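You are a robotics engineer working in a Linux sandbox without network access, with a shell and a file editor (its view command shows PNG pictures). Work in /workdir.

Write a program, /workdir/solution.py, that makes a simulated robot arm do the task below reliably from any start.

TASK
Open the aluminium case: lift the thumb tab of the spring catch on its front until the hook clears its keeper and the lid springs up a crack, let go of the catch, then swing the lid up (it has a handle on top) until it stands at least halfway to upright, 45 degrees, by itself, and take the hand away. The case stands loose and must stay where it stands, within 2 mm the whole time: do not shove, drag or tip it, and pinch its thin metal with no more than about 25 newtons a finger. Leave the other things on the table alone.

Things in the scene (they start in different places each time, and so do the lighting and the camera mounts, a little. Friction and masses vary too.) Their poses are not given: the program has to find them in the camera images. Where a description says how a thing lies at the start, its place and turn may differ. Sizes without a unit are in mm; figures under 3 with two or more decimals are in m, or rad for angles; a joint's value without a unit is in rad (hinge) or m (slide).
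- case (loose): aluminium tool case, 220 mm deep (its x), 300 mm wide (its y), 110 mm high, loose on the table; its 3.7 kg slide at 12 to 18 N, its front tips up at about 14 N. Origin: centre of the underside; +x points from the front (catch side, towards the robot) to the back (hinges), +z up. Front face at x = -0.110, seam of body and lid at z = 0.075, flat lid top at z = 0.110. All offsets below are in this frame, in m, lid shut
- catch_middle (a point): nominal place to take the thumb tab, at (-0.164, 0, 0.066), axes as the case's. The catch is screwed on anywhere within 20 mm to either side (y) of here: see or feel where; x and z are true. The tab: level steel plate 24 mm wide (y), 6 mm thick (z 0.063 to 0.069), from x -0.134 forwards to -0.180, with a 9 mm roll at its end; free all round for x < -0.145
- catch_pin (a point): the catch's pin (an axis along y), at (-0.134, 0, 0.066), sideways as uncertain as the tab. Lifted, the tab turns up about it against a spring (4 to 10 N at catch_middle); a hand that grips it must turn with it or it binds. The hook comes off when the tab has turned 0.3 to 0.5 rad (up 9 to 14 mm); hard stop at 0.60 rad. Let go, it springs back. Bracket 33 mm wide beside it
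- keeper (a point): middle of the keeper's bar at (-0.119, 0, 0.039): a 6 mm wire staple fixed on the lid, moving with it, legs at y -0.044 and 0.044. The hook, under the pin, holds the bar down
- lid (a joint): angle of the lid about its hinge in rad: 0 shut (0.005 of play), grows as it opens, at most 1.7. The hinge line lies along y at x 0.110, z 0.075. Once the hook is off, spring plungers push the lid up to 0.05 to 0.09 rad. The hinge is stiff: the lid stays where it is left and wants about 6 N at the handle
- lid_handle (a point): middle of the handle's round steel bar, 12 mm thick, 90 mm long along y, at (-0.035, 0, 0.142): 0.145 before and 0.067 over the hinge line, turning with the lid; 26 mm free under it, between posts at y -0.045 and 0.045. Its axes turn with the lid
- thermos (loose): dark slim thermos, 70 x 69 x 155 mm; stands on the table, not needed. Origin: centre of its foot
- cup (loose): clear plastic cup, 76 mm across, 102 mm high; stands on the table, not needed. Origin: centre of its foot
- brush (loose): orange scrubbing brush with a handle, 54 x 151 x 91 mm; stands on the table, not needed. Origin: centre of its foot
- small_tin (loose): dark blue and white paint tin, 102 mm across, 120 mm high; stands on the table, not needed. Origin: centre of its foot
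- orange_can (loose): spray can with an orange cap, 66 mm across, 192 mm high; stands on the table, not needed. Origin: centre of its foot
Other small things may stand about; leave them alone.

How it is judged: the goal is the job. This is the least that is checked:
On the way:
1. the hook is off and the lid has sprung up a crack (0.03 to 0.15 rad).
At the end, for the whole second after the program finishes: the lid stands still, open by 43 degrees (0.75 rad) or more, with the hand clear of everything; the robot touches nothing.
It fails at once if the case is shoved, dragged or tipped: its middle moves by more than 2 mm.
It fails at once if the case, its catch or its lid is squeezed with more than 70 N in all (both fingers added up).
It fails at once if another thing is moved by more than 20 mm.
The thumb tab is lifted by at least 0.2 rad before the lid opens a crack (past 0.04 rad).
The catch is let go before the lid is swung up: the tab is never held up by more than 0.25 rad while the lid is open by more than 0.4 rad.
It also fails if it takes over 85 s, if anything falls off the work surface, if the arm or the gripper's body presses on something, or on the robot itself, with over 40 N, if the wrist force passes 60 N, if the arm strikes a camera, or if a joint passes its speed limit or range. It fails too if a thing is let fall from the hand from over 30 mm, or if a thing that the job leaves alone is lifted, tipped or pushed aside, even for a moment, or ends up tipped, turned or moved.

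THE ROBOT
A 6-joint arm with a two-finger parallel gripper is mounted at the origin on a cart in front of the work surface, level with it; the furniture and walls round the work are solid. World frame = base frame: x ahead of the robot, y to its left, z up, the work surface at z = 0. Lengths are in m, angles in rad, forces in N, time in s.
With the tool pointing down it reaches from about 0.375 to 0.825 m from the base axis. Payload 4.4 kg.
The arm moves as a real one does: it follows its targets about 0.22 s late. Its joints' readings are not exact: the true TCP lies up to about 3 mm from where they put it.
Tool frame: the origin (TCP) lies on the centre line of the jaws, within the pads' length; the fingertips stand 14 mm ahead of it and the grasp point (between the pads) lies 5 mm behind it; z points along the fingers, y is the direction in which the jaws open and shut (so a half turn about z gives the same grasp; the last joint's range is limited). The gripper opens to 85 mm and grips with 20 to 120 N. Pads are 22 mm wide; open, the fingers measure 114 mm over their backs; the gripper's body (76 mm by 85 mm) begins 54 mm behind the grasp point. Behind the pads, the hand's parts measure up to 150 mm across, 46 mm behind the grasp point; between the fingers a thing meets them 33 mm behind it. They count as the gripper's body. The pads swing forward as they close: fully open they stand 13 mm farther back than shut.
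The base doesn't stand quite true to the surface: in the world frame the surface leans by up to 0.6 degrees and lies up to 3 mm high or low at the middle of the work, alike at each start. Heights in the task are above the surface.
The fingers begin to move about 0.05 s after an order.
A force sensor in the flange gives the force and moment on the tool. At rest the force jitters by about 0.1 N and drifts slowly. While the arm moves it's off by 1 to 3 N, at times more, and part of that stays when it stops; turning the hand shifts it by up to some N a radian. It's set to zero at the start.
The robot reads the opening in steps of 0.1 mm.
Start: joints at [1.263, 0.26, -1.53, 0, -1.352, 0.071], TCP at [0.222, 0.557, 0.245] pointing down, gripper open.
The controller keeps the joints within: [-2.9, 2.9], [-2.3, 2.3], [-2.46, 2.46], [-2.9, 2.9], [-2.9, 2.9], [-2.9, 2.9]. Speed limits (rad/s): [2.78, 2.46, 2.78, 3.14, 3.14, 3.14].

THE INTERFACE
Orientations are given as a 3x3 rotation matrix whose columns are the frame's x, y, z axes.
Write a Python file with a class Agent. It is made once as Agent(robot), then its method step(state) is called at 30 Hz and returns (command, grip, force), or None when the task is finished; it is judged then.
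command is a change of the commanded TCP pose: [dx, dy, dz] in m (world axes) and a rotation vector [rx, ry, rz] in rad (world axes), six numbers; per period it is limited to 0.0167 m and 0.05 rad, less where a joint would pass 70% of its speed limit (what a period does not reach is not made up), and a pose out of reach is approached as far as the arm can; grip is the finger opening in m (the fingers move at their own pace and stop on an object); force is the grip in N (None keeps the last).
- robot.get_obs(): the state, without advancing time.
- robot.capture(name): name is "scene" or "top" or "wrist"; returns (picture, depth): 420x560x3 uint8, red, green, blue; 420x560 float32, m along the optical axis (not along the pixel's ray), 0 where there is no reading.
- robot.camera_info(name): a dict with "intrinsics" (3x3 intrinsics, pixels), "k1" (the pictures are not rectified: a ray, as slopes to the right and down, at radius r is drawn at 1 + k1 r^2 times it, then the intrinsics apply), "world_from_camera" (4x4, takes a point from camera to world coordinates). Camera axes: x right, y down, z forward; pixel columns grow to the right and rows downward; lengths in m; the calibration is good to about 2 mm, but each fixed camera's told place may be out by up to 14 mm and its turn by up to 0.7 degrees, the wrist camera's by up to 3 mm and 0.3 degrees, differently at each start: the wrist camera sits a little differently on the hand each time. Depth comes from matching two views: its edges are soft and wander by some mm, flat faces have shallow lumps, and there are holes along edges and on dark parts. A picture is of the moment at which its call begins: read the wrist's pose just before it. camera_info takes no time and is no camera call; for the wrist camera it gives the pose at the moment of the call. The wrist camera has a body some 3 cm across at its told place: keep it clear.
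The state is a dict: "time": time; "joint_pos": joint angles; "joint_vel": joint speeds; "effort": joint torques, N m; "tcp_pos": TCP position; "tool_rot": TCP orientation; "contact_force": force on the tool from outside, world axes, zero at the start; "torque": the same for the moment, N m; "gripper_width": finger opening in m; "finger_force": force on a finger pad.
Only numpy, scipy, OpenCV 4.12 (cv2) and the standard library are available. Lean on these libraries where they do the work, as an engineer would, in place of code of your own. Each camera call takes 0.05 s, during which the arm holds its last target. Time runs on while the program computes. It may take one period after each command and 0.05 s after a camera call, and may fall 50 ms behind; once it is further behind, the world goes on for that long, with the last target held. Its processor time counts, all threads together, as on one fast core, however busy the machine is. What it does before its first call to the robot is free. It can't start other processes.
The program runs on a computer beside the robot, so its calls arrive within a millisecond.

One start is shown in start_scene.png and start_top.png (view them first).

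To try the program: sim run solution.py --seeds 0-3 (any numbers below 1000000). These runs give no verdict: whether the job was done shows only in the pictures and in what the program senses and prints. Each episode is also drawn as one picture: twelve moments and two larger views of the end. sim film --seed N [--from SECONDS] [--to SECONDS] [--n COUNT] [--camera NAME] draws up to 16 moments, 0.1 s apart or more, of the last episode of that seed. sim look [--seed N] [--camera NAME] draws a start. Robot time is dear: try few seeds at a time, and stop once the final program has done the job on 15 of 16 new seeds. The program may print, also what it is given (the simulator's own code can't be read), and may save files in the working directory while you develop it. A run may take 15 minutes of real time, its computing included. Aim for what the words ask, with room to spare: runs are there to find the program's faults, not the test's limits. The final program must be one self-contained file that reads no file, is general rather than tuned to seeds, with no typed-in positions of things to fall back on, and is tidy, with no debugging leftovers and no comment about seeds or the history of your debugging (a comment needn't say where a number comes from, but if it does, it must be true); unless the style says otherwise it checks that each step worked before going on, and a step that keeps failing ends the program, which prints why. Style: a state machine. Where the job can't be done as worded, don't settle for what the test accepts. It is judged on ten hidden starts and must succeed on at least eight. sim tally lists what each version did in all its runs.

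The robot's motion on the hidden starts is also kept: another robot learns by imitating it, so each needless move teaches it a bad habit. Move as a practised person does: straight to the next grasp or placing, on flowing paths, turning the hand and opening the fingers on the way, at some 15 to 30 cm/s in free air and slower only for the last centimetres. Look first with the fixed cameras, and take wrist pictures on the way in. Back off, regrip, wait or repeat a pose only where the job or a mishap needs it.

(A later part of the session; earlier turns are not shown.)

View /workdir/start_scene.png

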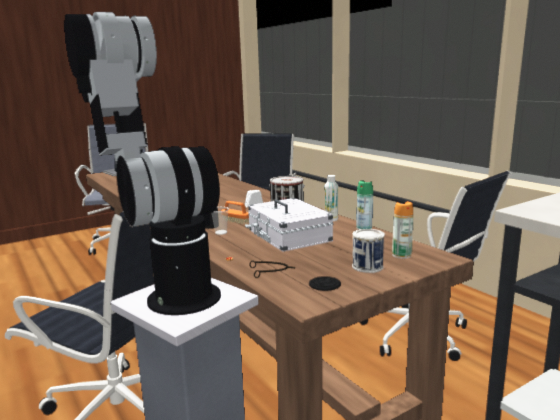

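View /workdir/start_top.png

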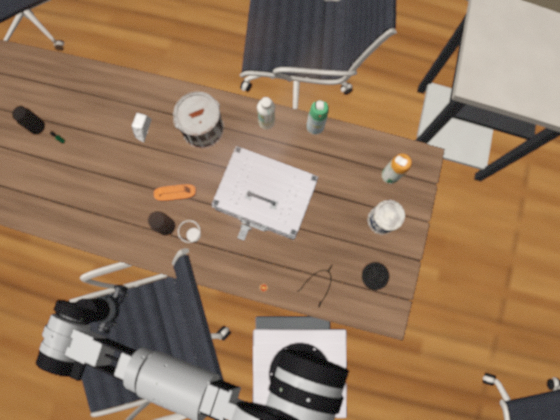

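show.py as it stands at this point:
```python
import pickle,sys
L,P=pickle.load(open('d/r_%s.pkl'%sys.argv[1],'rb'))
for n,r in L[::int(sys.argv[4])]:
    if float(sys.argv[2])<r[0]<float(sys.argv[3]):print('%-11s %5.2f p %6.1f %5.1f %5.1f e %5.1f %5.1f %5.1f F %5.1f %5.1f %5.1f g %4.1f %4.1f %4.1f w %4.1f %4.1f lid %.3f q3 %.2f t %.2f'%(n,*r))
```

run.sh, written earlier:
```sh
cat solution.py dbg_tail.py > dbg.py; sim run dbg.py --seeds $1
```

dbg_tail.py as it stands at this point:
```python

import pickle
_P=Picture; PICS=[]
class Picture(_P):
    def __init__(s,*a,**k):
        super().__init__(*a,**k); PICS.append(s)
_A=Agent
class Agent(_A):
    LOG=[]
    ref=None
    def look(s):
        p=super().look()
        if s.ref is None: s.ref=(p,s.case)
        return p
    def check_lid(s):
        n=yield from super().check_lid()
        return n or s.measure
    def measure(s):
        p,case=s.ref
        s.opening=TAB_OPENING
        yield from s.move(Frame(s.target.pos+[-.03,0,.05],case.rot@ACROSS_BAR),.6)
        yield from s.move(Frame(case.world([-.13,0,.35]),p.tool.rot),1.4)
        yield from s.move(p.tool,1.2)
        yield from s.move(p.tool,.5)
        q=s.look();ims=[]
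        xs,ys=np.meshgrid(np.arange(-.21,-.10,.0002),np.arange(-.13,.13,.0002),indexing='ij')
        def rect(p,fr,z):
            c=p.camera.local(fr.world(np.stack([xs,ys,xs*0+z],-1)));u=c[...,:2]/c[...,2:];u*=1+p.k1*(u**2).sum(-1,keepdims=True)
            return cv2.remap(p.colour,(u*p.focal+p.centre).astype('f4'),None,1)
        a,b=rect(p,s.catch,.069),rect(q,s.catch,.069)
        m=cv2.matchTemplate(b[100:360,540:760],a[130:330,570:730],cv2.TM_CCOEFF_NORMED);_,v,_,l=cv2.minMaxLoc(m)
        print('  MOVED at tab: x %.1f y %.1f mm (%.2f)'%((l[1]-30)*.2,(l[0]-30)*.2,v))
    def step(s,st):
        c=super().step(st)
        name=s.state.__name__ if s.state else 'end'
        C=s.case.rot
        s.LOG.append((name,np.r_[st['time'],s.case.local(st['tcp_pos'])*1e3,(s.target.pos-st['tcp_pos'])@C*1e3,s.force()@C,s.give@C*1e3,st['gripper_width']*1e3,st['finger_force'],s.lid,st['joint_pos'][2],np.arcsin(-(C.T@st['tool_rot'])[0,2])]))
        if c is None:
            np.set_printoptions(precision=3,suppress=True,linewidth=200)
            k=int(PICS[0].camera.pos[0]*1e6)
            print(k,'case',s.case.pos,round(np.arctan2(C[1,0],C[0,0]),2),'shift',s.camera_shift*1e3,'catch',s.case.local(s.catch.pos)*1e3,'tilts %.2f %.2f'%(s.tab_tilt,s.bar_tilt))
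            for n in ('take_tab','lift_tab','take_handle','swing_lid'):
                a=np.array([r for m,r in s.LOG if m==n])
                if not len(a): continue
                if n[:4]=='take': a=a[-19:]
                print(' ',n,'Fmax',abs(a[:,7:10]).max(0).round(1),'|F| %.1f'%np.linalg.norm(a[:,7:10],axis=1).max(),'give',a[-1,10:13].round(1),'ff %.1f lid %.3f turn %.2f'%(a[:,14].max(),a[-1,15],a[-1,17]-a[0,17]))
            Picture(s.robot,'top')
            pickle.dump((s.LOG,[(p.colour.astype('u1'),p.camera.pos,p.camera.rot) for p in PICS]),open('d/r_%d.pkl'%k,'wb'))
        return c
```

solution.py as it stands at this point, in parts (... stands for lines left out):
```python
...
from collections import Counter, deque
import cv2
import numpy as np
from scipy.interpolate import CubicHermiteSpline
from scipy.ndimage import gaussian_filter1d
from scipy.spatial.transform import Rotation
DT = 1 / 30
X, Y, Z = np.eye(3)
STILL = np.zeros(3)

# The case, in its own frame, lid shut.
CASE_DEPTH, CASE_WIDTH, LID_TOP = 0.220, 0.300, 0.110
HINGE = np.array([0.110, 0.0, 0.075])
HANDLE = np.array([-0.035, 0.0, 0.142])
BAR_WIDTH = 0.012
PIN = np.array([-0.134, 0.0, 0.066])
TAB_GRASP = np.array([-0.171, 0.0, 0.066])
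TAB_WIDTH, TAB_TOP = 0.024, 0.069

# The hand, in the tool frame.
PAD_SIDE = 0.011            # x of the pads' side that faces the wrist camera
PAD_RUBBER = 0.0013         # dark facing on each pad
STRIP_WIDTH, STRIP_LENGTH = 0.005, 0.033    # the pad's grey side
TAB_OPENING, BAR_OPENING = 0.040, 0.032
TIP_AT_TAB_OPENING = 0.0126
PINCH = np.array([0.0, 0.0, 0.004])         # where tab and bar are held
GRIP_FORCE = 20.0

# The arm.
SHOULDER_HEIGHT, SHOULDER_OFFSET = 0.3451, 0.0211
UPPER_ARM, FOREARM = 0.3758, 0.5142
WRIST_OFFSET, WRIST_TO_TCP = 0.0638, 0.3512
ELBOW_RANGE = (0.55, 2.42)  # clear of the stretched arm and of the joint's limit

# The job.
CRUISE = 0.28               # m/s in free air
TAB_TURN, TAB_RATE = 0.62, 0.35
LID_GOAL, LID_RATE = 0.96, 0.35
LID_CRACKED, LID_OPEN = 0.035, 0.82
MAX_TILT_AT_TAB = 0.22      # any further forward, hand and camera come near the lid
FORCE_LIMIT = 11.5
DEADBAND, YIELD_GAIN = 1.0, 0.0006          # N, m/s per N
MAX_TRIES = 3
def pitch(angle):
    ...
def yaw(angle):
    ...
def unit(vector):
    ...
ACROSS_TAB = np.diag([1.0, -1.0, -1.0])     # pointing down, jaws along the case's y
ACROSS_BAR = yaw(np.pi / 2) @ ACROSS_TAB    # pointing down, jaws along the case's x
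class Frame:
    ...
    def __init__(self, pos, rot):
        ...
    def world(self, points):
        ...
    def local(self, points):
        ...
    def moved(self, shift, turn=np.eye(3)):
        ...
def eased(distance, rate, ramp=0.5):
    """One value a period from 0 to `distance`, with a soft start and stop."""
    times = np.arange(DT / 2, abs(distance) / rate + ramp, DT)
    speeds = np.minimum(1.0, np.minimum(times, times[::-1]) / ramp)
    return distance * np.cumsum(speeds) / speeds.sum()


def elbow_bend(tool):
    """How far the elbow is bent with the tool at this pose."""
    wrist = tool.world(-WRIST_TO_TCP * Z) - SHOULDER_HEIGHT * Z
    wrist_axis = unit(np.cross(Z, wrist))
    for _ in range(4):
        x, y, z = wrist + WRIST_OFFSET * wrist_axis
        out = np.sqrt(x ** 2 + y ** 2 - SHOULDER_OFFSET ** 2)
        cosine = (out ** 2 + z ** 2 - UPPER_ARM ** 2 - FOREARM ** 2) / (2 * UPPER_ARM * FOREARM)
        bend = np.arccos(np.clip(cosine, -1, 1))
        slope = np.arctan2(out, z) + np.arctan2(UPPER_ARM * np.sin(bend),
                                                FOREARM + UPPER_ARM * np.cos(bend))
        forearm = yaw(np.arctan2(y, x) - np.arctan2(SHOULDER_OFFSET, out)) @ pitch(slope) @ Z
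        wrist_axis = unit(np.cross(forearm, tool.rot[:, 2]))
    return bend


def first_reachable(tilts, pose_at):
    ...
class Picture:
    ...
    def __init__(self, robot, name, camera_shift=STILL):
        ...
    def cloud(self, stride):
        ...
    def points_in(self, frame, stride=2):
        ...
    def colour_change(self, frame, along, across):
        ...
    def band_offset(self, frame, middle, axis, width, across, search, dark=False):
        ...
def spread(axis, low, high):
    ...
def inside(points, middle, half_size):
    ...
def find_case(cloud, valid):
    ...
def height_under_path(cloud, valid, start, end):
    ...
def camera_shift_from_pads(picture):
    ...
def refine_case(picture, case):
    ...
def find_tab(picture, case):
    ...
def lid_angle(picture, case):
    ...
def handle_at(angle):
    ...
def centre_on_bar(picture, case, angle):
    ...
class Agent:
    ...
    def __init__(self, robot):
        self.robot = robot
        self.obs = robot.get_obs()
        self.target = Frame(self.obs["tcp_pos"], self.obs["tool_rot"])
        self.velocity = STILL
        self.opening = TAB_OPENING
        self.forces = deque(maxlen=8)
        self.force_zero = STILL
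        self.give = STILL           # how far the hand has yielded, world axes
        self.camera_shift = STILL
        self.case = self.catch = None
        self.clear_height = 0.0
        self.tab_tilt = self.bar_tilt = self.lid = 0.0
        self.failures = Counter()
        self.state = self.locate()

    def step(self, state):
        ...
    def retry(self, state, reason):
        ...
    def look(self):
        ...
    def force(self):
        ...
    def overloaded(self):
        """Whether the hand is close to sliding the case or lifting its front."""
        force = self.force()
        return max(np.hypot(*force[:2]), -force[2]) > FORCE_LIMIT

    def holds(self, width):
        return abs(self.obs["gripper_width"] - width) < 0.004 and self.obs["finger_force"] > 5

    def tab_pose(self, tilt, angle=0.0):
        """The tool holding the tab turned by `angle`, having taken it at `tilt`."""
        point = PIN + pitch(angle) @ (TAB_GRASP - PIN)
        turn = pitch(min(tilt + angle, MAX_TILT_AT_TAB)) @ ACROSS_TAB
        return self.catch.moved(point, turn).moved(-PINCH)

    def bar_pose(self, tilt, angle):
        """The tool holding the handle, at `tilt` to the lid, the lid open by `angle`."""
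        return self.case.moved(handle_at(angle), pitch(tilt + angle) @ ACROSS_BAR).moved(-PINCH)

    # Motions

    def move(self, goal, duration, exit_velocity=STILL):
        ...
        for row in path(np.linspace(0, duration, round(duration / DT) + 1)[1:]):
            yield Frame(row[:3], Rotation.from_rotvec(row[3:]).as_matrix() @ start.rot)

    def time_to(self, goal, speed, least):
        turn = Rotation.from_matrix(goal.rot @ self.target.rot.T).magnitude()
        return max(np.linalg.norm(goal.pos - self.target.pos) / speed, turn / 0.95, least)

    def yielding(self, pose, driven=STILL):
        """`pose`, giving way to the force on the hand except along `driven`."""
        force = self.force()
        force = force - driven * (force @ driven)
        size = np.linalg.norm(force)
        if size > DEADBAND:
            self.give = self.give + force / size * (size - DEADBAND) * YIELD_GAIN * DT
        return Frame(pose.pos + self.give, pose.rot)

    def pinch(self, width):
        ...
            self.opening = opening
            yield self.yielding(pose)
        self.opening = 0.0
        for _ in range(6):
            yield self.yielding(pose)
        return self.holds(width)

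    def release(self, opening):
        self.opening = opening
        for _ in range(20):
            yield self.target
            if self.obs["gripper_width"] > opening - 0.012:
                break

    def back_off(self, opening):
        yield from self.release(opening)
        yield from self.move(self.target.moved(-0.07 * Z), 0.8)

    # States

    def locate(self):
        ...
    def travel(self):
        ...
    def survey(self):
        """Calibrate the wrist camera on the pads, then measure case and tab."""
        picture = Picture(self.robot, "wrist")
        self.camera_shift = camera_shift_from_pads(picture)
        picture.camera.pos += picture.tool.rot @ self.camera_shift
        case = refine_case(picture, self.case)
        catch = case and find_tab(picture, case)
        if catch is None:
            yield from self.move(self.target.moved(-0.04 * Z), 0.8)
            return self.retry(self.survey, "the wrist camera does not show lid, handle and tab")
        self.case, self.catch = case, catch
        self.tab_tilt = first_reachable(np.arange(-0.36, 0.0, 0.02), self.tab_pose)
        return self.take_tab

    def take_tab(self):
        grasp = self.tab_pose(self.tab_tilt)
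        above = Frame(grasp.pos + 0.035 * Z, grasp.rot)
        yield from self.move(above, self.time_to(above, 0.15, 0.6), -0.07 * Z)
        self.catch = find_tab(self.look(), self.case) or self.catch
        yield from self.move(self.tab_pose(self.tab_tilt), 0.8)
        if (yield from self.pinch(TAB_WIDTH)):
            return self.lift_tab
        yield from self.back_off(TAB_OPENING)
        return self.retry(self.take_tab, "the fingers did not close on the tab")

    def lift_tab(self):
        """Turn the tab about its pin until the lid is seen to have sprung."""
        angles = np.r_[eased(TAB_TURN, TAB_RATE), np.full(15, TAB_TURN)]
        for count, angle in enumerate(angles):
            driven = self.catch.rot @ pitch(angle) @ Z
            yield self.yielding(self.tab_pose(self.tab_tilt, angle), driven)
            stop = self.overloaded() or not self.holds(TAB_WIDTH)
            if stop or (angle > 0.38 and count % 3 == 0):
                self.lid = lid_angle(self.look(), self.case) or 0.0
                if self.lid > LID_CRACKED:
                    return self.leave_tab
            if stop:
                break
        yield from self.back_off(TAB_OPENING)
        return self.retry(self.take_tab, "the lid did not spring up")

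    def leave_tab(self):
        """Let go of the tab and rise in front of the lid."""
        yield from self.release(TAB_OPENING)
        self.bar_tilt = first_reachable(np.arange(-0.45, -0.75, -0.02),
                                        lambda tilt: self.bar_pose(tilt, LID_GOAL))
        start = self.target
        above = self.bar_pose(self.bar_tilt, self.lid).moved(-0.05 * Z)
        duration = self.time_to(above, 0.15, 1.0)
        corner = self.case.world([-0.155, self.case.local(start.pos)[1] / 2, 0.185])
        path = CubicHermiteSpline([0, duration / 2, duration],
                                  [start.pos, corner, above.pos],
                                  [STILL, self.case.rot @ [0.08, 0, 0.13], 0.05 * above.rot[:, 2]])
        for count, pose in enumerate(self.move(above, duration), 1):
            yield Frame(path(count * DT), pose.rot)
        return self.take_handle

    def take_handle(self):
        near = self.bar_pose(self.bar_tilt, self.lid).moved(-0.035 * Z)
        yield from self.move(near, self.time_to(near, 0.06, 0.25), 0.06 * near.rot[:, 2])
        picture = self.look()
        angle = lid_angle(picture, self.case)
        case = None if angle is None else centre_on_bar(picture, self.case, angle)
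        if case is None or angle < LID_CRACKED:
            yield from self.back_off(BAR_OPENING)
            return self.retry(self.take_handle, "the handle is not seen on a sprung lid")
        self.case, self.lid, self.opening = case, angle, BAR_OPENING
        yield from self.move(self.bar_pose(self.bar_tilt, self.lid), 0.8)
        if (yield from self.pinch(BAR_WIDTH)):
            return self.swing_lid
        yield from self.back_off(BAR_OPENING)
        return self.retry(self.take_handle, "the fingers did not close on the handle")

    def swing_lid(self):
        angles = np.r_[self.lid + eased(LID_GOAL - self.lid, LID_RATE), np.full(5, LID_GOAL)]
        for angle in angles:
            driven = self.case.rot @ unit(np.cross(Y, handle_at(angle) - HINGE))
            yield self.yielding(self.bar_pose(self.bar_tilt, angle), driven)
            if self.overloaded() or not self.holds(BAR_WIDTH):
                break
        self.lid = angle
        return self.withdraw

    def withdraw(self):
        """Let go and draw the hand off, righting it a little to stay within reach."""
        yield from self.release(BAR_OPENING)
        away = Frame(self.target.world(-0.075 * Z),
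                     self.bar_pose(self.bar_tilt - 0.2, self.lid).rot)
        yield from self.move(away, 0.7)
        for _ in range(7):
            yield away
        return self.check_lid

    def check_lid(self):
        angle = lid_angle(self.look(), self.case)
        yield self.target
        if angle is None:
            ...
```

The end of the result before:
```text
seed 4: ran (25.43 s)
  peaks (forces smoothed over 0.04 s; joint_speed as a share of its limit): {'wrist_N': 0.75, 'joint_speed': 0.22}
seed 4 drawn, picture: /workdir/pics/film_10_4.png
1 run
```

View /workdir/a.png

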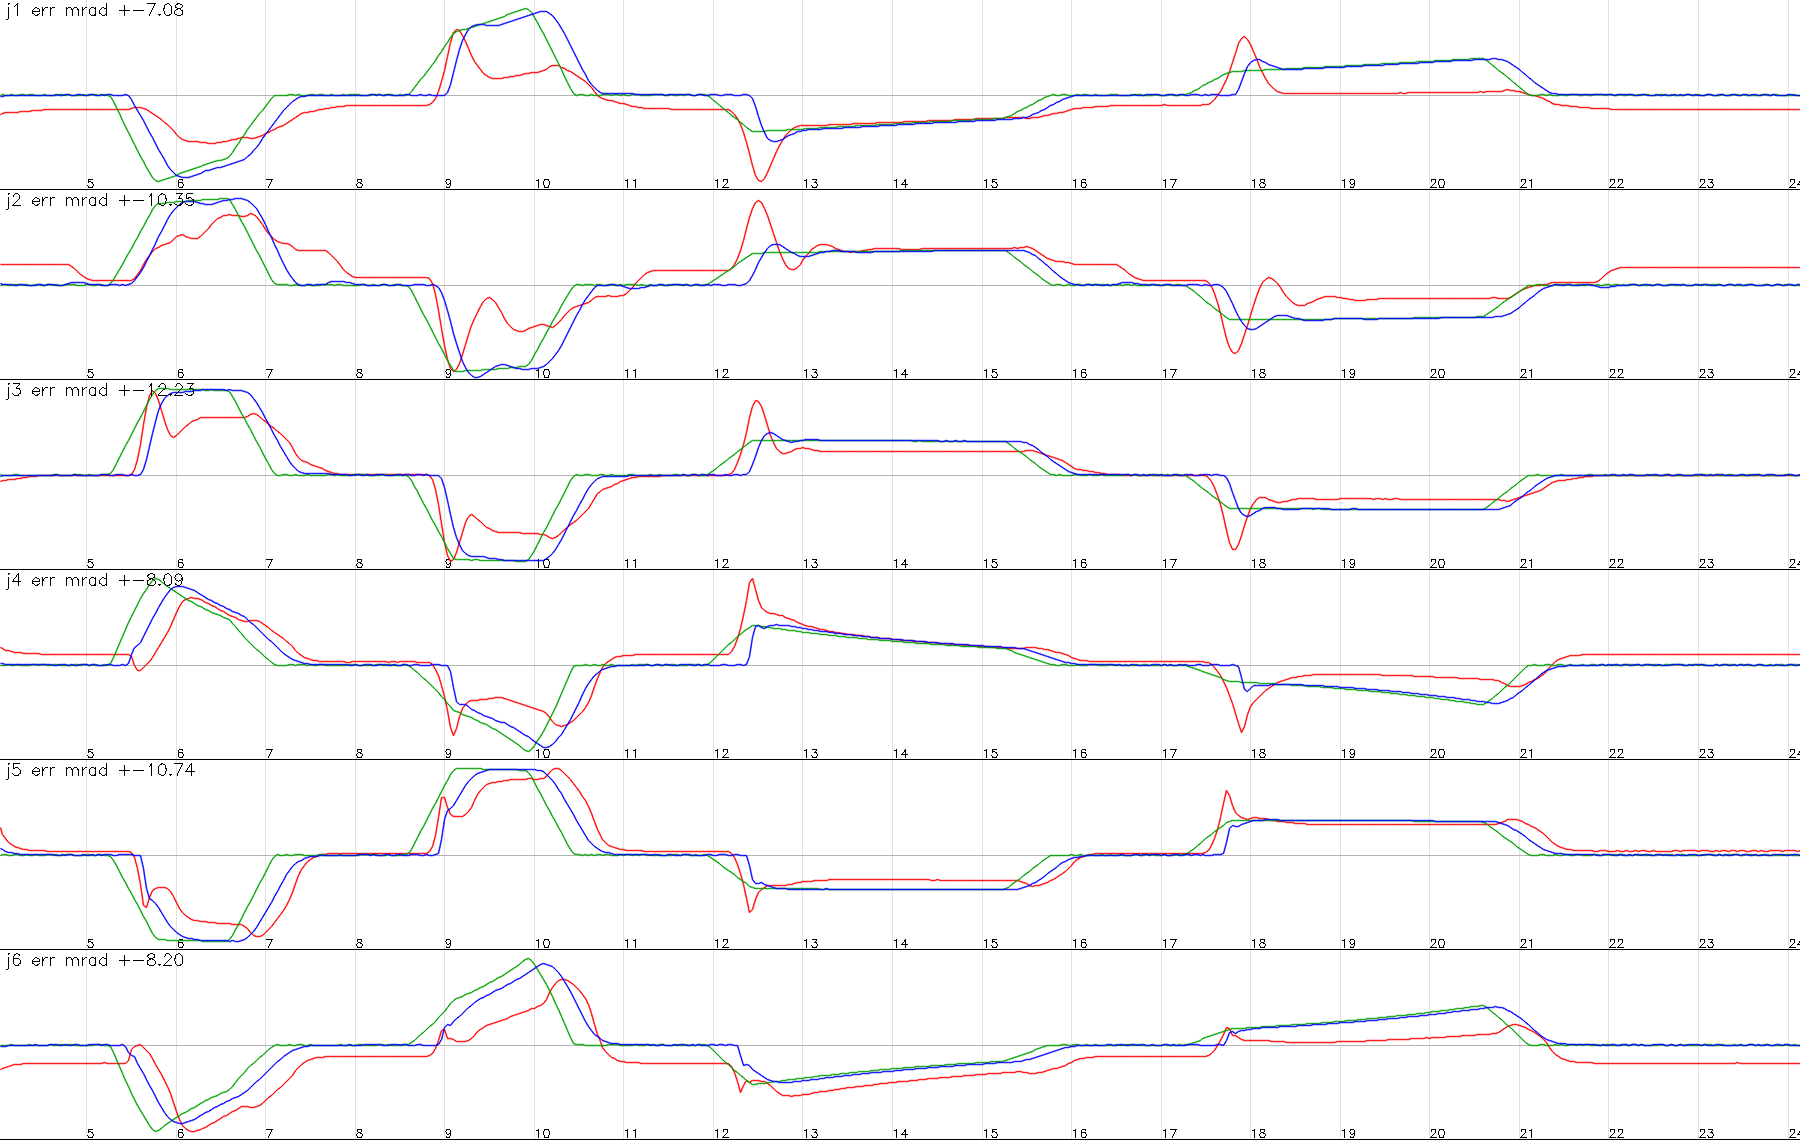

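```bash
cd /workdir; python3 - <<'E'
from id import *
np.set_printoptions(precision=2,suppress=True,linewidth=200)
L=np.load('d/id.npy');t=L[:,0]
def d(a,b):
    a,b=fk(a)[0],fk(b)[0];return np.r_[a.pos-b.pos,Rotation.from_matrix(a.rot@b.rot.T).as_rotvec()]*1e3
print('nominal-start',d([1.263,.26,-1.53,0,-1.352,.071],L[0,1:7]))
for lag in(.255,.265):
  C=np.array([np.interp(t-lag,t,L[:,7+j]) for j in range(6)]).T
  for a,b in[(8,8.5),(11.4,11.9),(13.5,15),(16.8,17.2),(19,20.5),(22.5,24)]:
    print(lag,a,np.mean([d(L[i,1:7],C[i]) for i in np.where((t>a)&(t<b))[0]],0))
for i in range(0,125,5):print(round(t[i],2),d(L[i,1:7],C[i]))
E
```

```text
nominal-start [ 0.18  0.09  0.53  0.6  -0.27  0.12]
0.255 8 [-0.01  0.25  0.34 -0.28 -0.5  -0.08]
0.255 11.4 [ 0.25  0.33  0.76  0.04 -1.45 -0.1 ]
0.255 13.5 [ 0.17  0.27  0.6  -0.12  0.09 -0.14]
0.255 16.8 [-0.    0.25  0.26 -0.32 -0.34 -0.09]
0.255 19 [ 0.14  0.27  0.54 -0.38 -2.19 -0.17]
0.255 22.5 [ 0.32  0.36  0.91  0.17 -1.75 -0.09]
0.265 8 [-0.01  0.25  0.34 -0.28 -0.5  -0.08]
0.265 11.4 [ 0.25  0.33  0.76  0.04 -1.45 -0.1 ]
0.265 13.5 [ 0.18  0.26  0.64  0.03  1.28 -0.14]
0.265 16.8 [-0.    0.25  0.26 -0.32 -0.34 -0.09]
0.265 19 [ 0.13  0.27  0.5  -0.53 -3.38 -0.18]
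0.265 22.5 [ 0.32  0.36  0.91  0.17 -1.75 -0.09]
0.0 [-0.06  0.21 -0.32 -0.07  0.12  0.6 ]
0.22 [-0.06  0.21 -0.31 -0.07  0.12  0.61]
0.38 [-0.52  0.9   1.67  2.82  0.05 -6.12]
0.55 [  1.03   0.59   4.59   6.23  -2.11 -10.74]
0.72 [  2.17  -2.15   4.62   7.75  -3.45 -13.62]
0.88 [  3.12  -2.3    4.19  10.89  -5.03 -13.91]
1.05 [  2.16  -5.36   3.8    2.56  -1.95 -14.33]
1.22 [  1.83  -5.4    4.77   2.49  -1.92 -14.36]
1.38 [  1.74  -5.25   5.21   3.27  -2.34 -13.71]
1.55 [  1.55  -4.92   5.2    3.77  -2.67 -12.4 ]
1.72 [  1.29  -4.49   5.09   4.15  -3.06 -10.82]
1.88 [ 0.97 -3.95  4.99  4.32 -3.49 -9.08]
2.05 [ 0.36 -2.59  4.49  4.36 -4.13 -7.84]
2.22 [-0.34 -1.07  3.73  3.97 -4.56 -6.6 ]
2.38 [-0.89 -0.25  2.97  2.89 -3.77 -4.04]
2.55 [-0.03  1.15  3.74  4.36 -9.1   0.59]
2.77 [-0.93  1.68  2.1   0.28 -1.56  5.43]
2.93 [ 0.28  1.18 -2.77  0.12 -0.22  2.98]
3.1 [ 0.15  0.45 -2.46 -0.27 -0.05  0.81]
3.27 [ 0.46 -0.36 -1.86 -1.9  -0.72 -0.01]
3.43 [ 0.82 -1.13 -1.29 -4.82 -1.02  1.61]
3.6 [ 0.17 -0.47 -1.04 -2.69  0.55  0.67]
3.77 [-0.09 -0.18 -0.13 -1.83  0.67  0.09]
3.93 [-0.21 -0.02  1.01 -1.48  0.35 -0.41]
4.1 [ 0.31  0.33  1.31 -0.32 -1.52 -0.12]
```

```bash
cd /workdir; python3 - <<'E'
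s=open('solution.py').read()
def cut(a,b,new):
    global s
    i=s.index(a);j=s.index(b,i);s=s[:i]+new+s[j:]
cut('ELBOW_RANGE =','MAX_TRIES','''ELBOW_RANGE = (0.55, 2.435)     # clear of the stretched arm and of the joint's limit
LAG = 0.26                      # s from a target to the arm being there, when moving slowly
START_SAG = np.array([0.00015, 0.0003, 0.00055])    # first target less first reading

# The job.
CRUISE = 0.28               # m/s in free air
TAB_RUN_UP, TAB_TURN, TAB_RATE = 0.12, 0.55, 0.30
LID_RUN_UP, LID_GOAL, LID_RATE = 0.08, 0.96, 0.35
RUN_UP_TIME, DESCENT_TIME = 1.3, 0.9
LID_CRACKED, LID_OPEN = 0.03, 0.82
MAX_TILT_AT_TAB = 0.28      # any further forward, hand and camera come near the lid
FORCE_LIMIT = 13.0
DEADBAND, YIELD_GAIN = 1.0, 0.0004          # N, m/s per N
''')
cut('def eased','def elbow_bend','''def arc_angles(run_up, turn, rate):
    """One angle a period: creeping from -run_up to 0, then on to a soft stop at `turn`."""
    creep = run_up / RUN_UP_TIME
    end = max(turn / rate, 0.5) + 0.3
    path = CubicHermiteSpline([-RUN_UP_TIME, 0, end], [-run_up, 0, turn], [creep, creep, 0])
    times = np.arange(DT - RUN_UP_TIME, end + LAG / 2, DT)
    return zip(times, path(np.minimum(times, end)))


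''')
s=s.replace('Frame(self.obs["tcp_pos"], self.obs["tool_rot"])','Frame(self.obs["tcp_pos"] + START_SAG, self.obs["tool_rot"])')
cut('    def tab_pose','    def bar_pose','''    def tab_pose(self, tilt, angle):
        """The tool holding the tab turned by `angle`, having taken it at `tilt`."""
        point = PIN + pitch(angle) @ (TAB_GRASP - PIN)
        share = min(1.0, (MAX_TILT_AT_TAB - tilt) / TAB_TURN)
        return self.catch.moved(point, pitch(tilt + share * angle) @ ACROSS_TAB).moved(-PINCH)

''')
cut('    def pinch','    def release','''    def carry(self, pose_at, angles, width):
        """Sink onto an arc, pinch a part `width` thick at time 0 and carry it along.

        The joints stick for a moment when they start or reverse, which would jolt the
        case, so the hand is already following the arc when the fingers close.
        Returns what went wrong, or None.
        """
        descent, self.give = None, STILL
        for time, angle in angles:
            pose = pose_at(angle)
            if descent is None:
                descent = CubicHermiteSpline([-RUN_UP_TIME, DESCENT_TIME - RUN_UP_TIME],
                                             [self.target.pos - pose.pos, STILL],
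                                             [self.velocity, STILL])
            pose.pos += descent(min(time, DESCENT_TIME - RUN_UP_TIME))
            self.opening = np.clip(width + CLOSING_SPEED * (LAG - 0.1 - time), 0, self.opening)
            if time < 0:
                self.force_zero = np.mean(self.forces, axis=0)
                yield pose
                continue
            yield self.yielding(pose, unit(pose_at(angle + 0.01).world(PINCH) - pose.world(PINCH)))
            if self.overloaded():
                return "resists too much"
            if time > LAG + 0.25 and not self.holds(width):
                return "is not between the fingers"
        return None

''')
s=s.replace('GRIP_FORCE = 20.0','GRIP_FORCE, CLOSING_SPEED = 20.0, 0.025').replace('driven=STILL','driven')
cut('    def back_off','    # States','''    def back_off(self, opening, shift):
        yield from self.release(opening)
        yield from self.move(Frame(self.target.pos + shift, self.target.rot), 0.7)

''')
s=s.replace('''first_reachable(np.arange(-0.36, 0.0, 0.02), self.tab_pose)''','''first_reachable(np.arange(-0.30, 0.05, 0.02),
                                        lambda tilt: self.tab_pose(tilt, -TAB_RUN_UP))''')
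cut('    def take_tab','    def leave_tab','''    def lift_tab(self):
        """Pinch the tab by its sides and turn it up about its pin."""
        entry = self.tab_pose(self.tab_tilt, -TAB_RUN_UP)
        above = Frame(entry.pos + 0.04 * Z, entry.rot)
        yield from self.move(above, self.time_to(above, 0.15, 0.6), -0.08 * Z)
        self.catch = find_tab(self.look(), self.case) or self.catch
        trouble = yield from self.carry(lambda angle: self.tab_pose(self.tab_tilt, angle),
                                        arc_angles(TAB_RUN_UP, TAB_TURN, TAB_RATE), TAB_WIDTH)
        yield from self.release(TAB_OPENING)
        self.lid = lid_angle(self.look(), self.case) or 0.0
        if self.lid > LID_CRACKED:
            return self.go_to_handle
        yield from self.back_off(0.04 * Z)
        return self.retry(self.lift_tab,
                          f"the tab {trouble}" if trouble else "the lid did not spring up")

''')
s=s.replace('return self.take_tab','return self.lift_tab').replace('''    def leave_tab(self):
        """Let go of the tab and rise in front of the lid."""
        yield from self.release(TAB_OPENING)
''','''    def go_to_handle(self):
        """Rise in front of the lid and curve over it, turning the jaws across the handle."""
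''').replace('''back_off(self, opening, shift):
        yield from self.release(opening)
''','''back_off(self, shift):
''')
cut('    def take_handle','    def withdraw','''    def swing_lid(self):
        """Pinch the handle and carry it round the hinge."""
        near = self.bar_pose(self.bar_tilt - LID_RUN_UP, self.lid).moved(-0.035 * Z)
        yield from self.move(near, self.time_to(near, 0.06, 0.25), 0.06 * near.rot[:, 2])
        picture = self.look()
        start = lid_angle(picture, self.case)
        case = None if start is None else centre_on_bar(picture, self.case, start)
        if case is None or start < LID_CRACKED:
            yield from self.back_off(-0.03 * near.rot[:, 2])
            return self.retry(self.swing_lid, "the handle is not seen on a sprung lid")
        self.case, self.lid, self.opening = case, start, BAR_OPENING
        trouble = yield from self.carry(lambda angle: self.bar_pose(self.bar_tilt, start + angle),
                                        arc_angles(LID_RUN_UP, LID_GOAL - start, LID_RATE),
                                        BAR_WIDTH)
        if trouble:
            print(f"Letting go: the handle {trouble}.")
        return self.withdraw

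''')
s=s.replace('self.take_handle','self.swing_lid').replace('above = self.bar_pose(self.bar_tilt, self.lid)','above = self.bar_pose(self.bar_tilt - LID_RUN_UP, self.lid)')
cut('        away = Frame(','        yield from self.move(away','''        upright = Rotation.from_rotvec(-0.2 * self.case.rot[:, 1]).as_matrix()
        away = Frame(self.target.world(-0.075 * Z), upright @ self.target.rot)
''')
s=s.replace('[-0.171, 0.0','[-0.174, 0.0')
open('solution.py','w').write(s)
s=open('dbg_tail.py').read()
s=s.replace("('take_tab','lift_tab','take_handle','swing_lid')","('lift_tab','swing_lid')").replace("if m==n]","if m==n and r[14]>1]")
open('dbg_tail.py','w').write(s)
E
sh run.sh 4; python3 show.py 291488 4.4 15.5 3
```

```text
seed 4: ran (20.13 s, 0.13 s of it while the program computed)
  peaks (forces smoothed over 0.04 s; joint_speed as a share of its limit): {'wrist_N': 15.16, 'joint_speed': 0.55}
  printed:
    The lid stands open by 55 degrees.
      MOVED at tab: x 0.0 y 0.0 mm (1.00)
    291488 case [ 0.597  0.064 -0.004] -0.12 shift [1.378 0.385 0.868] catch [1.057 3.221 0.204] tilts -0.16 -0.53
      lift_tab Fmax [ 8.1  4.4 11.7] |F| 12.6 give [0.3 0.6 0.2] ff 20.9 lid 0.000 turn 0.44
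      swing_lid Fmax [ 6.1  5.  14.9] |F| 15.9 give [-0.4  0.7  2.3] ff 21.5 lid 0.069 turn 0.89
seed 4 drawn, picture: /workdir/pics/film_11_4.png
1 run
lift_tab     4.45 p -175.7   2.4  71.4 e   1.0   0.8  -3.2 F  -0.3   0.3   0.3 g  0.0  0.0  0.0 w 39.9  0.0 lid 0.000 q3 -2.37 t -0.21
lift_tab     4.55 p -174.6   3.2  70.2 e  -0.1   0.1  -1.8 F  -0.1   0.1  -0.1 g  0.0  0.0  0.0 w 39.1  0.0 lid 0.000 q3 -2.36 t -0.21
lift_tab     4.65 p -173.5   4.0  69.3 e  -1.2  -0.7  -0.6 F   0.0   0.1   0.0 g  0.0  0.0  0.0 w 36.7  0.0 lid 0.000 q3 -2.35 t -0.20
lift_tab     4.75 p -173.1   4.2  69.0 e  -1.6  -1.0   0.0 F   0.2  -0.2  -0.0 g  0.0  0.0  0.0 w 34.1  0.0 lid 0.000 q3 -2.34 t -0.20
lift_tab     4.85 p -173.6   3.9  69.2 e  -1.0  -0.6   0.3 F   0.0  -0.3   0.4 g  0.0  0.0  0.0 w 31.6  0.0 lid 0.000 q3 -2.34 t -0.19
lift_tab     4.95 p -173.8   3.7  69.5 e  -0.8  -0.5   0.3 F   0.1   0.5  -0.0 g  0.0  0.0  0.0 w 29.1  0.0 lid 0.000 q3 -2.33 t -0.18
lift_tab     5.05 p -174.0   3.6  69.8 e  -0.6  -0.4   0.6 F  -0.0   0.5  -0.3 g  0.0  0.0  0.0 w 26.6  0.0 lid 0.000 q3 -2.32 t -0.17
lift_tab     5.15 p -174.4   3.4  70.0 e  -0.1  -0.2   1.1 F  -0.3   1.0  -0.8 g  0.0  0.0  0.0 w 24.1  0.0 lid 0.000 q3 -2.31 t -0.16
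lift_tab     5.25 p -174.4   3.3  70.4 e   0.1  -0.1   1.6 F   3.4   0.7  -3.8 g  0.0  0.0 -0.0 w 23.4 19.9 lid 0.000 q3 -2.30 t -0.15
lift_tab     5.35 p -174.4   3.3  71.1 e   0.4  -0.1   1.9 F   5.1   0.8  -5.9 g  0.2  0.0 -0.0 w 23.4 20.0 lid 0.000 q3 -2.29 t -0.14
lift_tab     5.45 p -174.3   3.3  71.9 e   0.7   0.0   2.3 F   4.4   2.1  -7.6 g  0.4  0.1 -0.0 w 23.4 20.0 lid 0.000 q3 -2.27 t -0.12
lift_tab     5.55 p -174.3   3.2  72.7 e   1.1   0.2   2.7 F   4.2   2.7  -8.3 g  0.6  0.2 -0.1 w 23.4 20.1 lid 0.000 q3 -2.25 t -0.10
lift_tab     5.65 p -174.1   3.2  73.6 e   1.4   0.3   3.2 F   2.5   3.8  -8.9 g  0.7  0.3 -0.1 w 23.4 20.1 lid 0.000 q3 -2.23 t -0.08
lift_tab     5.75 p -173.9   3.2  74.6 e   1.7   0.5   3.6 F   0.4   4.4  -8.7 g  0.8  0.4 -0.1 w 23.4 20.1 lid 0.000 q3 -2.20 t -0.05
lift_tab     5.85 p -173.7   3.2  75.7 e   2.0   0.6   3.9 F  -2.0   4.0  -9.2 g  0.8  0.6 -0.1 w 23.4 20.1 lid 0.000 q3 -2.18 t -0.03
lift_tab     5.95 p -173.4   3.2  76.9 e   2.2   0.7   4.1 F  -3.8   3.1  -9.8 g  0.8  0.6 -0.1 w 23.4 20.2 lid 0.000 q3 -2.15 t 0.00
lift_tab     6.05 p -173.1   3.2  78.2 e   2.4   0.7   4.2 F  -3.4   2.8 -10.4 g  0.8  0.7 -0.1 w 23.4 20.2 lid 0.000 q3 -2.12 t 0.03
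lift_tab     6.15 p -172.7   3.2  79.5 e   2.6   0.8   4.2 F  -4.1   1.3 -11.5 g  0.8  0.8 -0.1 w 23.4 20.2 lid 0.000 q3 -2.09 t 0.06
lift_tab     6.25 p -172.3   3.2  80.7 e   2.8   0.7   4.2 F  -4.4   0.9 -10.8 g  0.8  0.8 -0.1 w 23.3 20.3 lid 0.000 q3 -2.06 t 0.09
lift_tab     6.35 p -171.8   3.2  82.0 e   2.9   0.7   4.1 F  -6.1  -0.5 -11.0 g  0.8  0.8 -0.1 w 23.3 20.3 lid 0.000 q3 -2.03 t 0.12
lift_tab     6.45 p -171.2   3.3  83.2 e   3.0   0.7   4.0 F  -5.9  -0.2 -11.1 g  0.8  0.8 -0.1 w 23.3 20.3 lid 0.000 q3 -2.00 t 0.14
lift_tab     6.55 p -170.7   3.3  84.3 e   2.9   0.7   3.8 F  -7.0  -0.0  -9.4 g  0.8  0.8 -0.1 w 23.3 20.5 lid 0.000 q3 -1.98 t 0.17
lift_tab     6.65 p -170.0   3.3  85.5 e   2.7   0.7   3.4 F  -8.0  -0.8  -6.5 g  0.7  0.7 -0.1 w 23.3 20.7 lid 0.000 q3 -1.95 t 0.20
lift_tab     6.75 p -169.3   3.3  86.5 e   2.3   0.6   3.1 F  -7.4  -1.1  -5.1 g  0.6  0.7  0.0 w 23.3 20.7 lid 0.000 q3 -1.93 t 0.22
lift_tab     6.85 p -168.7   3.3  87.4 e   2.0   0.6   2.8 F  -7.4  -0.8  -6.1 g  0.6  0.7  0.0 w 23.3 20.7 lid 0.000 q3 -1.91 t 0.24
lift_tab     6.95 p -168.3   3.3  88.0 e   1.7   0.6   2.5 F  -7.6  -0.9  -5.6 g  0.5  0.7  0.1 w 23.3 20.7 lid 0.000 q3 -1.89 t 0.25
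lift_tab     7.05 p -167.9   3.3  88.5 e   1.3   0.5   2.1 F  -7.9  -1.0  -5.5 g  0.4  0.6  0.2 w 23.3 20.7 lid 0.000 q3 -1.88 t 0.27
lift_tab     7.15 p -167.7   3.3  88.9 e   1.0   0.5   1.8 F  -8.0  -1.4  -5.5 g  0.3  0.6  0.2 w 23.3 20.6 lid 0.000 q3 -1.87 t 0.28
lift_tab     7.25 p -167.3   3.3  89.1 e   0.6   0.5   1.6 F  -4.6  -0.5  -3.2 g  0.3  0.6  0.2 w 24.8  0.0 lid 0.000 q3 -1.86 t 0.28
go_to_handle  7.40 p -165.8   3.7  89.8 e  -1.3   0.1   2.9 F   1.4   0.6   0.6 g  0.3  0.6  0.2 w 39.9  0.0 lid 0.065 q3 -1.86 t 0.28
go_to_handle  7.50 p -166.3   3.5  89.9 e  -1.7   0.1   8.0 F   0.8   0.5   0.3 g  0.3  0.6  0.2 w 39.9  0.0 lid 0.065 q3 -1.86 t 0.28
go_to_handle  7.60 p -165.8   4.0  91.1 e  -3.3  -0.6  14.9 F   0.7   0.3   0.1 g  0.3  0.6  0.2 w 39.9  0.0 lid 0.065 q3 -1.86 t 0.28
go_to_handle  7.70 p -165.3   3.0  95.8 e  -4.5  -0.0  20.7 F   1.2   0.4   0.0 g  0.3  0.6  0.2 w 39.9  0.0 lid 0.065 q3 -1.87 t 0.27
go_to_handle  7.80 p -168.5   2.1 102.9 e  -1.4   0.6  25.7 F   1.6  -0.3   0.3 g  0.3  0.6  0.2 w 39.9  0.0 lid 0.065 q3 -1.89 t 0.25
go_to_handle  7.90 p -170.4   2.4 112.7 e   1.4   0.1  29.2 F   1.1   0.8   0.4 g  0.3  0.6  0.2 w 39.9  0.0 lid 0.065 q3 -1.91 t 0.21
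go_to_handle  8.00 p -170.2   2.5 124.9 e   3.6  -0.3  31.0 F   0.1   1.0   0.1 g  0.3  0.6  0.2 w 39.9  0.0 lid 0.065 q3 -1.94 t 0.17
go_to_handle  8.10 p -169.1   2.5 138.0 e   6.7  -0.5  31.9 F   0.0  -0.6  -0.1 g  0.3  0.6  0.2 w 39.9  0.0 lid 0.065 q3 -1.97 t 0.12
go_to_handle  8.20 p -167.2   2.3 151.5 e  11.3  -0.4  32.0 F   0.2  -1.3  -0.3 g  0.3  0.6  0.2 w 39.9  0.0 lid 0.065 q3 -2.00 t 0.06
go_to_handle  8.30 p -163.8   2.1 165.3 e  16.9  -0.3  29.7 F  -0.2  -0.4   0.7 g  0.3  0.6  0.2 w 39.9  0.0 lid 0.065 q3 -2.04 t -0.01
go_to_handle  8.40 p -158.1   2.1 179.2 e  22.4  -0.5  23.9 F  -1.4  -0.3  -0.5 g  0.3  0.6  0.2 w 39.9  0.0 lid 0.065 q3 -2.08 t -0.08
go_to_handle  8.50 p -149.9   2.4 191.9 e  26.9  -0.9  16.2 F  -2.0  -1.4   0.0 g  0.3  0.6  0.2 w 39.9  0.0 lid 0.065 q3 -2.12 t -0.16
go_to_handle  8.60 p -139.6   2.5 202.1 e  30.0  -1.4   8.5 F  -1.9  -2.4  -0.9 g  0.3  0.6  0.2 w 39.9  0.0 lid 0.065 q3 -2.15 t -0.23
go_to_handle  8.70 p -127.9   2.7 209.0 e  31.6  -1.8   1.8 F  -0.6  -2.5  -0.6 g  0.3  0.6  0.2 w 39.9  0.0 lid 0.065 q3 -2.19 t -0.30
go_to_handle  8.80 p -116.0   4.6 212.8 e  32.1  -4.0  -3.6 F   0.0  -2.2  -0.2 g  0.3  0.6  0.2 w 39.9  0.0 lid 0.065 q3 -2.22 t -0.37
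go_to_handle  8.90 p -103.5   5.0 214.2 e  30.5  -4.8  -7.9 F  -0.4  -2.3  -0.2 g  0.3  0.6  0.2 w 39.9  0.0 lid 0.065 q3 -2.25 t -0.42
go_to_handle  9.00 p  -91.2   4.5 213.7 e  26.8  -4.4 -11.1 F   0.6  -3.0  -1.0 g  0.3  0.6  0.2 w 39.9  0.0 lid 0.065 q3 -2.27 t -0.46
go_to_handle  9.10 p  -80.2   3.8 211.6 e  21.0  -3.8 -13.2 F   0.1  -3.4  -0.1 g  0.3  0.6  0.2 w 39.9  0.0 lid 0.065 q3 -2.29 t -0.50
swing_lid    9.20 p  -70.6   3.4 210.3 e  14.3  -3.4 -16.2 F  -0.2  -3.8   0.4 g  0.3  0.6  0.2 w 39.9  0.0 lid 0.065 q3 -2.30 t -0.53
swing_lid    9.30 p  -63.6   3.0 208.2 e  10.1  -3.0 -18.7 F   0.7  -4.3  -0.5 g  0.3  0.6  0.2 w 39.9  0.0 lid 0.065 q3 -2.31 t -0.54
swing_lid    9.40 p  -58.4   3.0 204.1 e   7.8  -3.0 -19.5 F   0.1  -3.3  -0.0 g  0.3  0.6  0.2 w 39.9  0.0 lid 0.065 q3 -2.31 t -0.55
swing_lid    9.55 p  -53.0   1.6 192.5 e   6.4  -1.6 -12.1 F   0.4   0.1   0.1 g  0.0  0.0  0.0 w 38.6  0.0 lid 0.069 q3 -2.31 t -0.55
swing_lid    9.65 p  -52.9  -0.5 183.2 e   9.1   0.5  -7.6 F   0.2  -0.4  -0.1 g  0.0  0.0  0.0 w 32.0  0.0 lid 0.069 q3 -2.31 t -0.54
swing_lid    9.75 p  -52.2  -2.6 176.0 e  10.8   2.6  -5.6 F  -0.7  -0.0  -0.3 g  0.0  0.0  0.0 w 32.0  0.0 lid 0.069 q3 -2.31 t -0.53
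swing_lid    9.85 p  -48.2  -2.2 173.6 e   8.8   2.2  -8.3 F   0.0  -0.3  -0.2 g  0.0  0.0  0.0 w 32.0  0.0 lid 0.069 q3 -2.30 t -0.53
swing_lid    9.95 p  -43.3  -0.8 172.0 e   5.6   0.8 -11.4 F  -0.2  -0.1   0.4 g  0.0  0.0  0.0 w 32.0  0.0 lid 0.069 q3 -2.29 t -0.52
swing_lid   10.05 p  -40.2  -0.2 168.1 e   3.9   0.2 -11.4 F  -0.1   0.2  -0.2 g  0.0  0.0  0.0 w 32.0  0.0 lid 0.069 q3 -2.28 t -0.52
swing_lid   10.15 p  -38.8  -0.4 162.5 e   3.7   0.4  -8.9 F  -0.1   0.1   0.1 g  0.0  0.0  0.0 w 32.0  0.0 lid 0.069 q3 -2.27 t -0.51
swing_lid   10.25 p  -37.8  -0.5 157.6 e   3.4   0.5  -5.6 F   0.4   0.4   0.1 g  0.0  0.0  0.0 w 30.5  0.0 lid 0.069 q3 -2.27 t -0.50
swing_lid   10.35 p  -36.5  -0.4 154.4 e   2.8   0.4  -2.4 F   0.1  -0.2  -0.3 g  0.0  0.0  0.0 w 28.0  0.0 lid 0.069 q3 -2.26 t -0.50
swing_lid   10.45 p  -34.9   0.1 152.8 e   1.7  -0.1  -0.0 F  -0.3  -0.1   0.0 g  0.0  0.0  0.0 w 25.5  0.0 lid 0.069 q3 -2.25 t -0.49
swing_lid   10.55 p  -32.8   1.3 153.1 e   0.0  -1.3   0.6 F  -0.1   0.1   0.2 g  0.0  0.0  0.0 w 22.9  0.0 lid 0.069 q3 -2.24 t -0.49
swing_lid   10.65 p  -32.3   1.1 153.7 e  -0.0  -1.1   0.9 F   0.3   0.1  -0.2 g  0.0  0.0  0.0 w 20.4  0.0 lid 0.069 q3 -2.23 t -0.49
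swing_lid   10.75 p  -32.0   0.8 154.7 e   0.2  -0.8   0.8 F  -0.2  -0.1  -0.3 g  0.0  0.0  0.0 w 18.0  0.0 lid 0.069 q3 -2.23 t -0.48
swing_lid   10.85 p  -31.7   0.6 155.5 e   0.6  -0.6   1.3 F  -0.1  -0.1  -0.2 g  0.0  0.0  0.0 w 15.5  0.0 lid 0.069 q3 -2.22 t -0.47
swing_lid   10.95 p  -31.7   0.3 155.8 e   1.8  -0.3   2.9 F  -1.5   1.6  -0.9 g -0.0  0.0  0.0 w 13.0  2.8 lid 0.069 q3 -2.21 t -0.46
swing_lid   11.05 p  -32.1   0.1 155.9 e   3.8  -0.0   5.6 F  -4.2   4.8  -2.9 g -0.1  0.1  0.0 w 11.1 20.2 lid 0.069 q3 -2.20 t -0.45
swing_lid   11.15 p  -31.4   0.1 157.3 e   5.2   0.2   7.3 F   0.1   5.0  -5.6 g -0.0  0.3  0.0 w 11.1 19.9 lid 0.069 q3 -2.18 t -0.44
swing_lid   11.25 p  -29.7   0.1 160.1 e   6.2   0.3   8.2 F   0.9   4.9  -6.6 g  0.1  0.5 -0.1 w 11.1 19.9 lid 0.069 q3 -2.16 t -0.42
swing_lid   11.35 p  -27.7   0.1 163.4 e   7.2   0.5   9.0 F  -1.1   4.4  -5.8 g  0.2  0.6 -0.1 w 11.1 20.1 lid 0.069 q3 -2.13 t -0.40
swing_lid   11.45 p  -25.4   0.1 166.7 e   8.4   0.7  10.1 F  -3.7   4.9  -4.0 g  0.2  0.8 -0.1 w 11.1 20.3 lid 0.069 q3 -2.09 t -0.38
swing_lid   11.55 p  -22.8   0.1 170.4 e   9.7   0.8  11.1 F  -4.9   4.0  -3.3 g  0.2  0.9 -0.1 w 11.1 20.5 lid 0.069 q3 -2.05 t -0.35
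swing_lid   11.65 p  -19.7   0.1 174.6 e  10.8   0.9  11.8 F  -6.1   2.6  -1.9 g  0.1  1.0 -0.1 w 11.1 20.5 lid 0.069 q3 -2.00 t -0.31
swing_lid   11.75 p  -16.0   0.1 179.2 e  11.9   0.9  12.2 F  -5.7   1.4  -1.4 g  0.0  1.0  0.0 w 11.1 20.5 lid 0.069 q3 -1.95 t -0.28
swing_lid   11.85 p  -11.9   0.1 184.0 e  12.9   0.9  12.2 F  -5.1  -0.3  -1.5 g  0.0  1.1  0.0 w 11.1 20.4 lid 0.069 q3 -1.90 t -0.24
swing_lid   11.95 p   -7.4   0.2 188.9 e  13.8   0.9  12.1 F  -4.8  -0.9  -1.8 g -0.0  1.0  0.1 w 11.1 20.2 lid 0.069 q3 -1.84 t -0.20
swing_lid   12.05 p   -2.4   0.2 193.8 e  14.6   0.8  11.7 F  -2.7  -1.8  -2.6 g -0.0  1.0  0.1 w 11.1 20.1 lid 0.069 q3 -1.77 t -0.16
swing_lid   12.15 p    2.9   0.2 198.6 e  15.4   0.8  11.2 F  -2.4  -1.8  -3.7 g -0.0  1.0  0.1 w 11.1 20.1 lid 0.069 q3 -1.70 t -0.11
swing_lid   12.25 p    8.5   0.2 203.2 e  16.0   0.7  10.6 F  -2.4  -1.4  -3.4 g  0.0  0.9  0.0 w 11.1 20.1 lid 0.069 q3 -1.63 t -0.07
swing_lid   12.35 p   14.4   0.2 207.6 e  16.4   0.7   9.9 F  -3.1  -2.1  -2.0 g  0.0  0.9  0.0 w 11.1 20.2 lid 0.069 q3 -1.56 t -0.02
swing_lid   12.45 p   20.5   0.2 211.8 e  16.6   0.6   9.1 F  -3.5  -2.7  -1.7 g  0.0  0.8  0.0 w 11.1 20.2 lid 0.069 q3 -1.49 t 0.02
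swing_lid   12.55 p   26.8   0.2 215.6 e  16.6   0.5   8.2 F  -3.7  -2.2  -1.3 g  0.0  0.8  0.0 w 11.1 20.3 lid 0.069 q3 -1.41 t 0.07
swing_lid   12.65 p   33.1   0.3 219.1 e  16.3   0.5   7.3 F  -3.4  -1.7  -0.2 g  0.0  0.7  0.0 w 11.1 20.3 lid 0.069 q3 -1.33 t 0.11
swing_lid   12.75 p   39.5   0.3 222.2 e  15.8   0.4   6.4 F  -3.9  -1.9   0.2 g -0.0  0.7  0.1 w 11.1 20.3 lid 0.069 q3 -1.25 t 0.15
swing_lid   12.85 p   45.7   0.3 225.0 e  15.1   0.4   5.6 F  -3.9  -1.6   0.8 g -0.0  0.7  0.1 w 11.1 20.3 lid 0.069 q3 -1.17 t 0.19
swing_lid   12.95 p   51.7   0.3 227.4 e  14.2   0.3   4.8 F  -4.1  -1.5   1.6 g -0.0  0.6  0.2 w 11.1 20.4 lid 0.069 q3 -1.09 t 0.23
swing_lid   13.05 p   57.5   0.4 229.3 e  13.0   0.2   4.1 F  -4.1  -0.6   3.0 g -0.1  0.6  0.3 w 11.1 20.4 lid 0.069 q3 -1.02 t 0.27
swing_lid   13.15 p   62.9   0.4 231.0 e  11.6   0.2   3.5 F  -4.1  -0.6   3.2 g -0.1  0.6  0.4 w 11.1 20.5 lid 0.069 q3 -0.94 t 0.31
swing_lid   13.25 p   67.8   0.4 232.3 e  10.0   0.2   3.1 F  -3.7  -0.2   4.4 g -0.1  0.6  0.5 w 11.1 20.6 lid 0.069 q3 -0.87 t 0.34
swing_lid   13.35 p   72.2   0.4 233.3 e   8.2   0.2   2.8 F  -4.8   0.7   6.6 g -0.2  0.6  0.7 w 11.1 20.7 lid 0.069 q3 -0.80 t 0.36
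swing_lid   13.45 p   75.9   0.4 234.1 e   6.2   0.2   2.6 F  -4.7   0.8   8.1 g -0.2  0.6  1.0 w 11.1 20.9 lid 0.069 q3 -0.73 t 0.39
swing_lid   13.55 p   79.0   0.5 234.6 e   4.1   0.2   2.6 F  -4.7   0.3  10.5 g -0.3  0.6  1.4 w 11.1 21.1 lid 0.069 q3 -0.68 t 0.40
swing_lid   13.65 p   81.2   0.5 235.0 e   1.8   0.2   2.7 F  -5.1   1.2  13.4 g -0.4  0.7  1.9 w 11.1 21.4 lid 0.069 q3 -0.64 t 0.42
withdraw    13.75 p   82.7   0.5 235.2 e   0.3   0.2   2.9 F  -5.3   0.9  15.1 g -0.4  0.7  2.3 w 11.1 21.5 lid 0.069 q3 -0.61 t 0.43
withdraw    13.85 p   83.8   0.6 235.2 e  -0.8   0.1   2.9 F  -0.6   0.2   5.8 g -0.4  0.7  2.3 w 17.0  0.0 lid 0.069 q3 -0.60 t 0.43
withdraw    13.95 p   83.4   0.5 235.9 e   1.3   0.2   6.0 F   1.8   0.2   1.6 g -0.4  0.7  2.3 w 31.1  0.0 lid 0.069 q3 -0.60 t 0.43
withdraw    14.05 p   83.1   0.4 236.0 e   6.1   0.3  15.6 F   1.9  -0.0   1.9 g -0.4  0.7  2.3 w 32.0  0.0 lid 0.069 q3 -0.60 t 0.43
withdraw    14.15 p   83.3   0.5 237.7 e  11.9   0.2  27.2 F   2.1   0.2   0.9 g -0.4  0.7  2.3 w 32.0  0.0 lid 0.069 q3 -0.60 t 0.43
withdraw    14.25 p   87.5   1.4 245.4 e  14.4  -0.7  34.1 F   1.4   0.2   0.2 g -0.4  0.7  2.3 w 32.0  0.0 lid 0.069 q3 -0.60 t 0.41
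withdraw    14.35 p   94.1  -0.1 258.7 e  13.9   0.8  34.1 F   1.3  -0.0   0.4 g -0.4  0.7  2.3 w 32.0  0.0 lid 0.069 q3 -0.61 t 0.37
withdraw    14.45 p  100.0  -1.5 275.2 e  12.5   2.2  27.3 F   1.7  -0.6   1.8 g -0.4  0.7  2.3 w 32.0  0.0 lid 0.069 q3 -0.62 t 0.33
withdraw    14.55 p  105.5  -1.2 291.6 e   8.7   1.9  14.7 F   1.7  -0.4   2.6 g -0.4  0.7  2.3 w 32.0  0.0 lid 0.069 q3 -0.63 t 0.28
withdraw    14.65 p  110.0  -0.1 303.6 e   4.2   0.8   2.7 F   1.3   0.4   2.7 g -0.4  0.7  2.3 w 32.0  0.0 lid 0.069 q3 -0.64 t 0.25
withdraw    14.75 p  112.5   0.7 308.6 e   1.7   0.0  -2.3 F   1.4  -0.1   1.4 g -0.4  0.7  2.3 w 32.0  0.0 lid 0.069 q3 -0.64 t 0.23
measure     14.90 p  113.7   0.8 307.7 e   0.2  -0.1  -1.0 F   1.3  -0.4   1.3 g -0.4  0.7  2.3 w 32.0  0.0 lid 0.963 q3 -0.64 t 0.23
measure     15.00 p  114.1   0.6 307.3 e  -3.6  -0.4   5.3 F   1.3  -0.5   1.4 g -0.4  0.7  2.3 w 37.9  0.0 lid 0.963 q3 -0.64 t 0.23
measure     15.10 p  114.9   0.6 304.4 e -10.7  -1.1  18.7 F   1.4  -0.5   1.7 g -0.4  0.7  2.3 w 39.9  0.0 lid 0.963 q3 -0.65 t 0.23
measure     15.20 p  113.9   0.4 300.1 e -17.1  -1.7  35.3 F   2.2  -0.0   0.9 g -0.4  0.7  2.3 w 39.9  0.0 lid 0.963 q3 -0.69 t 0.21
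measure     15.30 p  109.1  -0.2 303.1 e -19.0  -1.9  43.7 F   2.2   0.3   0.1 g -0.4  0.7  2.3 w 39.9  0.0 lid 0.963 q3 -0.77 t 0.19
measure     15.40 p  101.8  -1.0 316.3 e -16.3  -1.6  38.2 F   2.5  -0.9   0.4 g -0.4  0.7  2.3 w 39.9  0.0 lid 0.963 q3 -0.86 t 0.14
```

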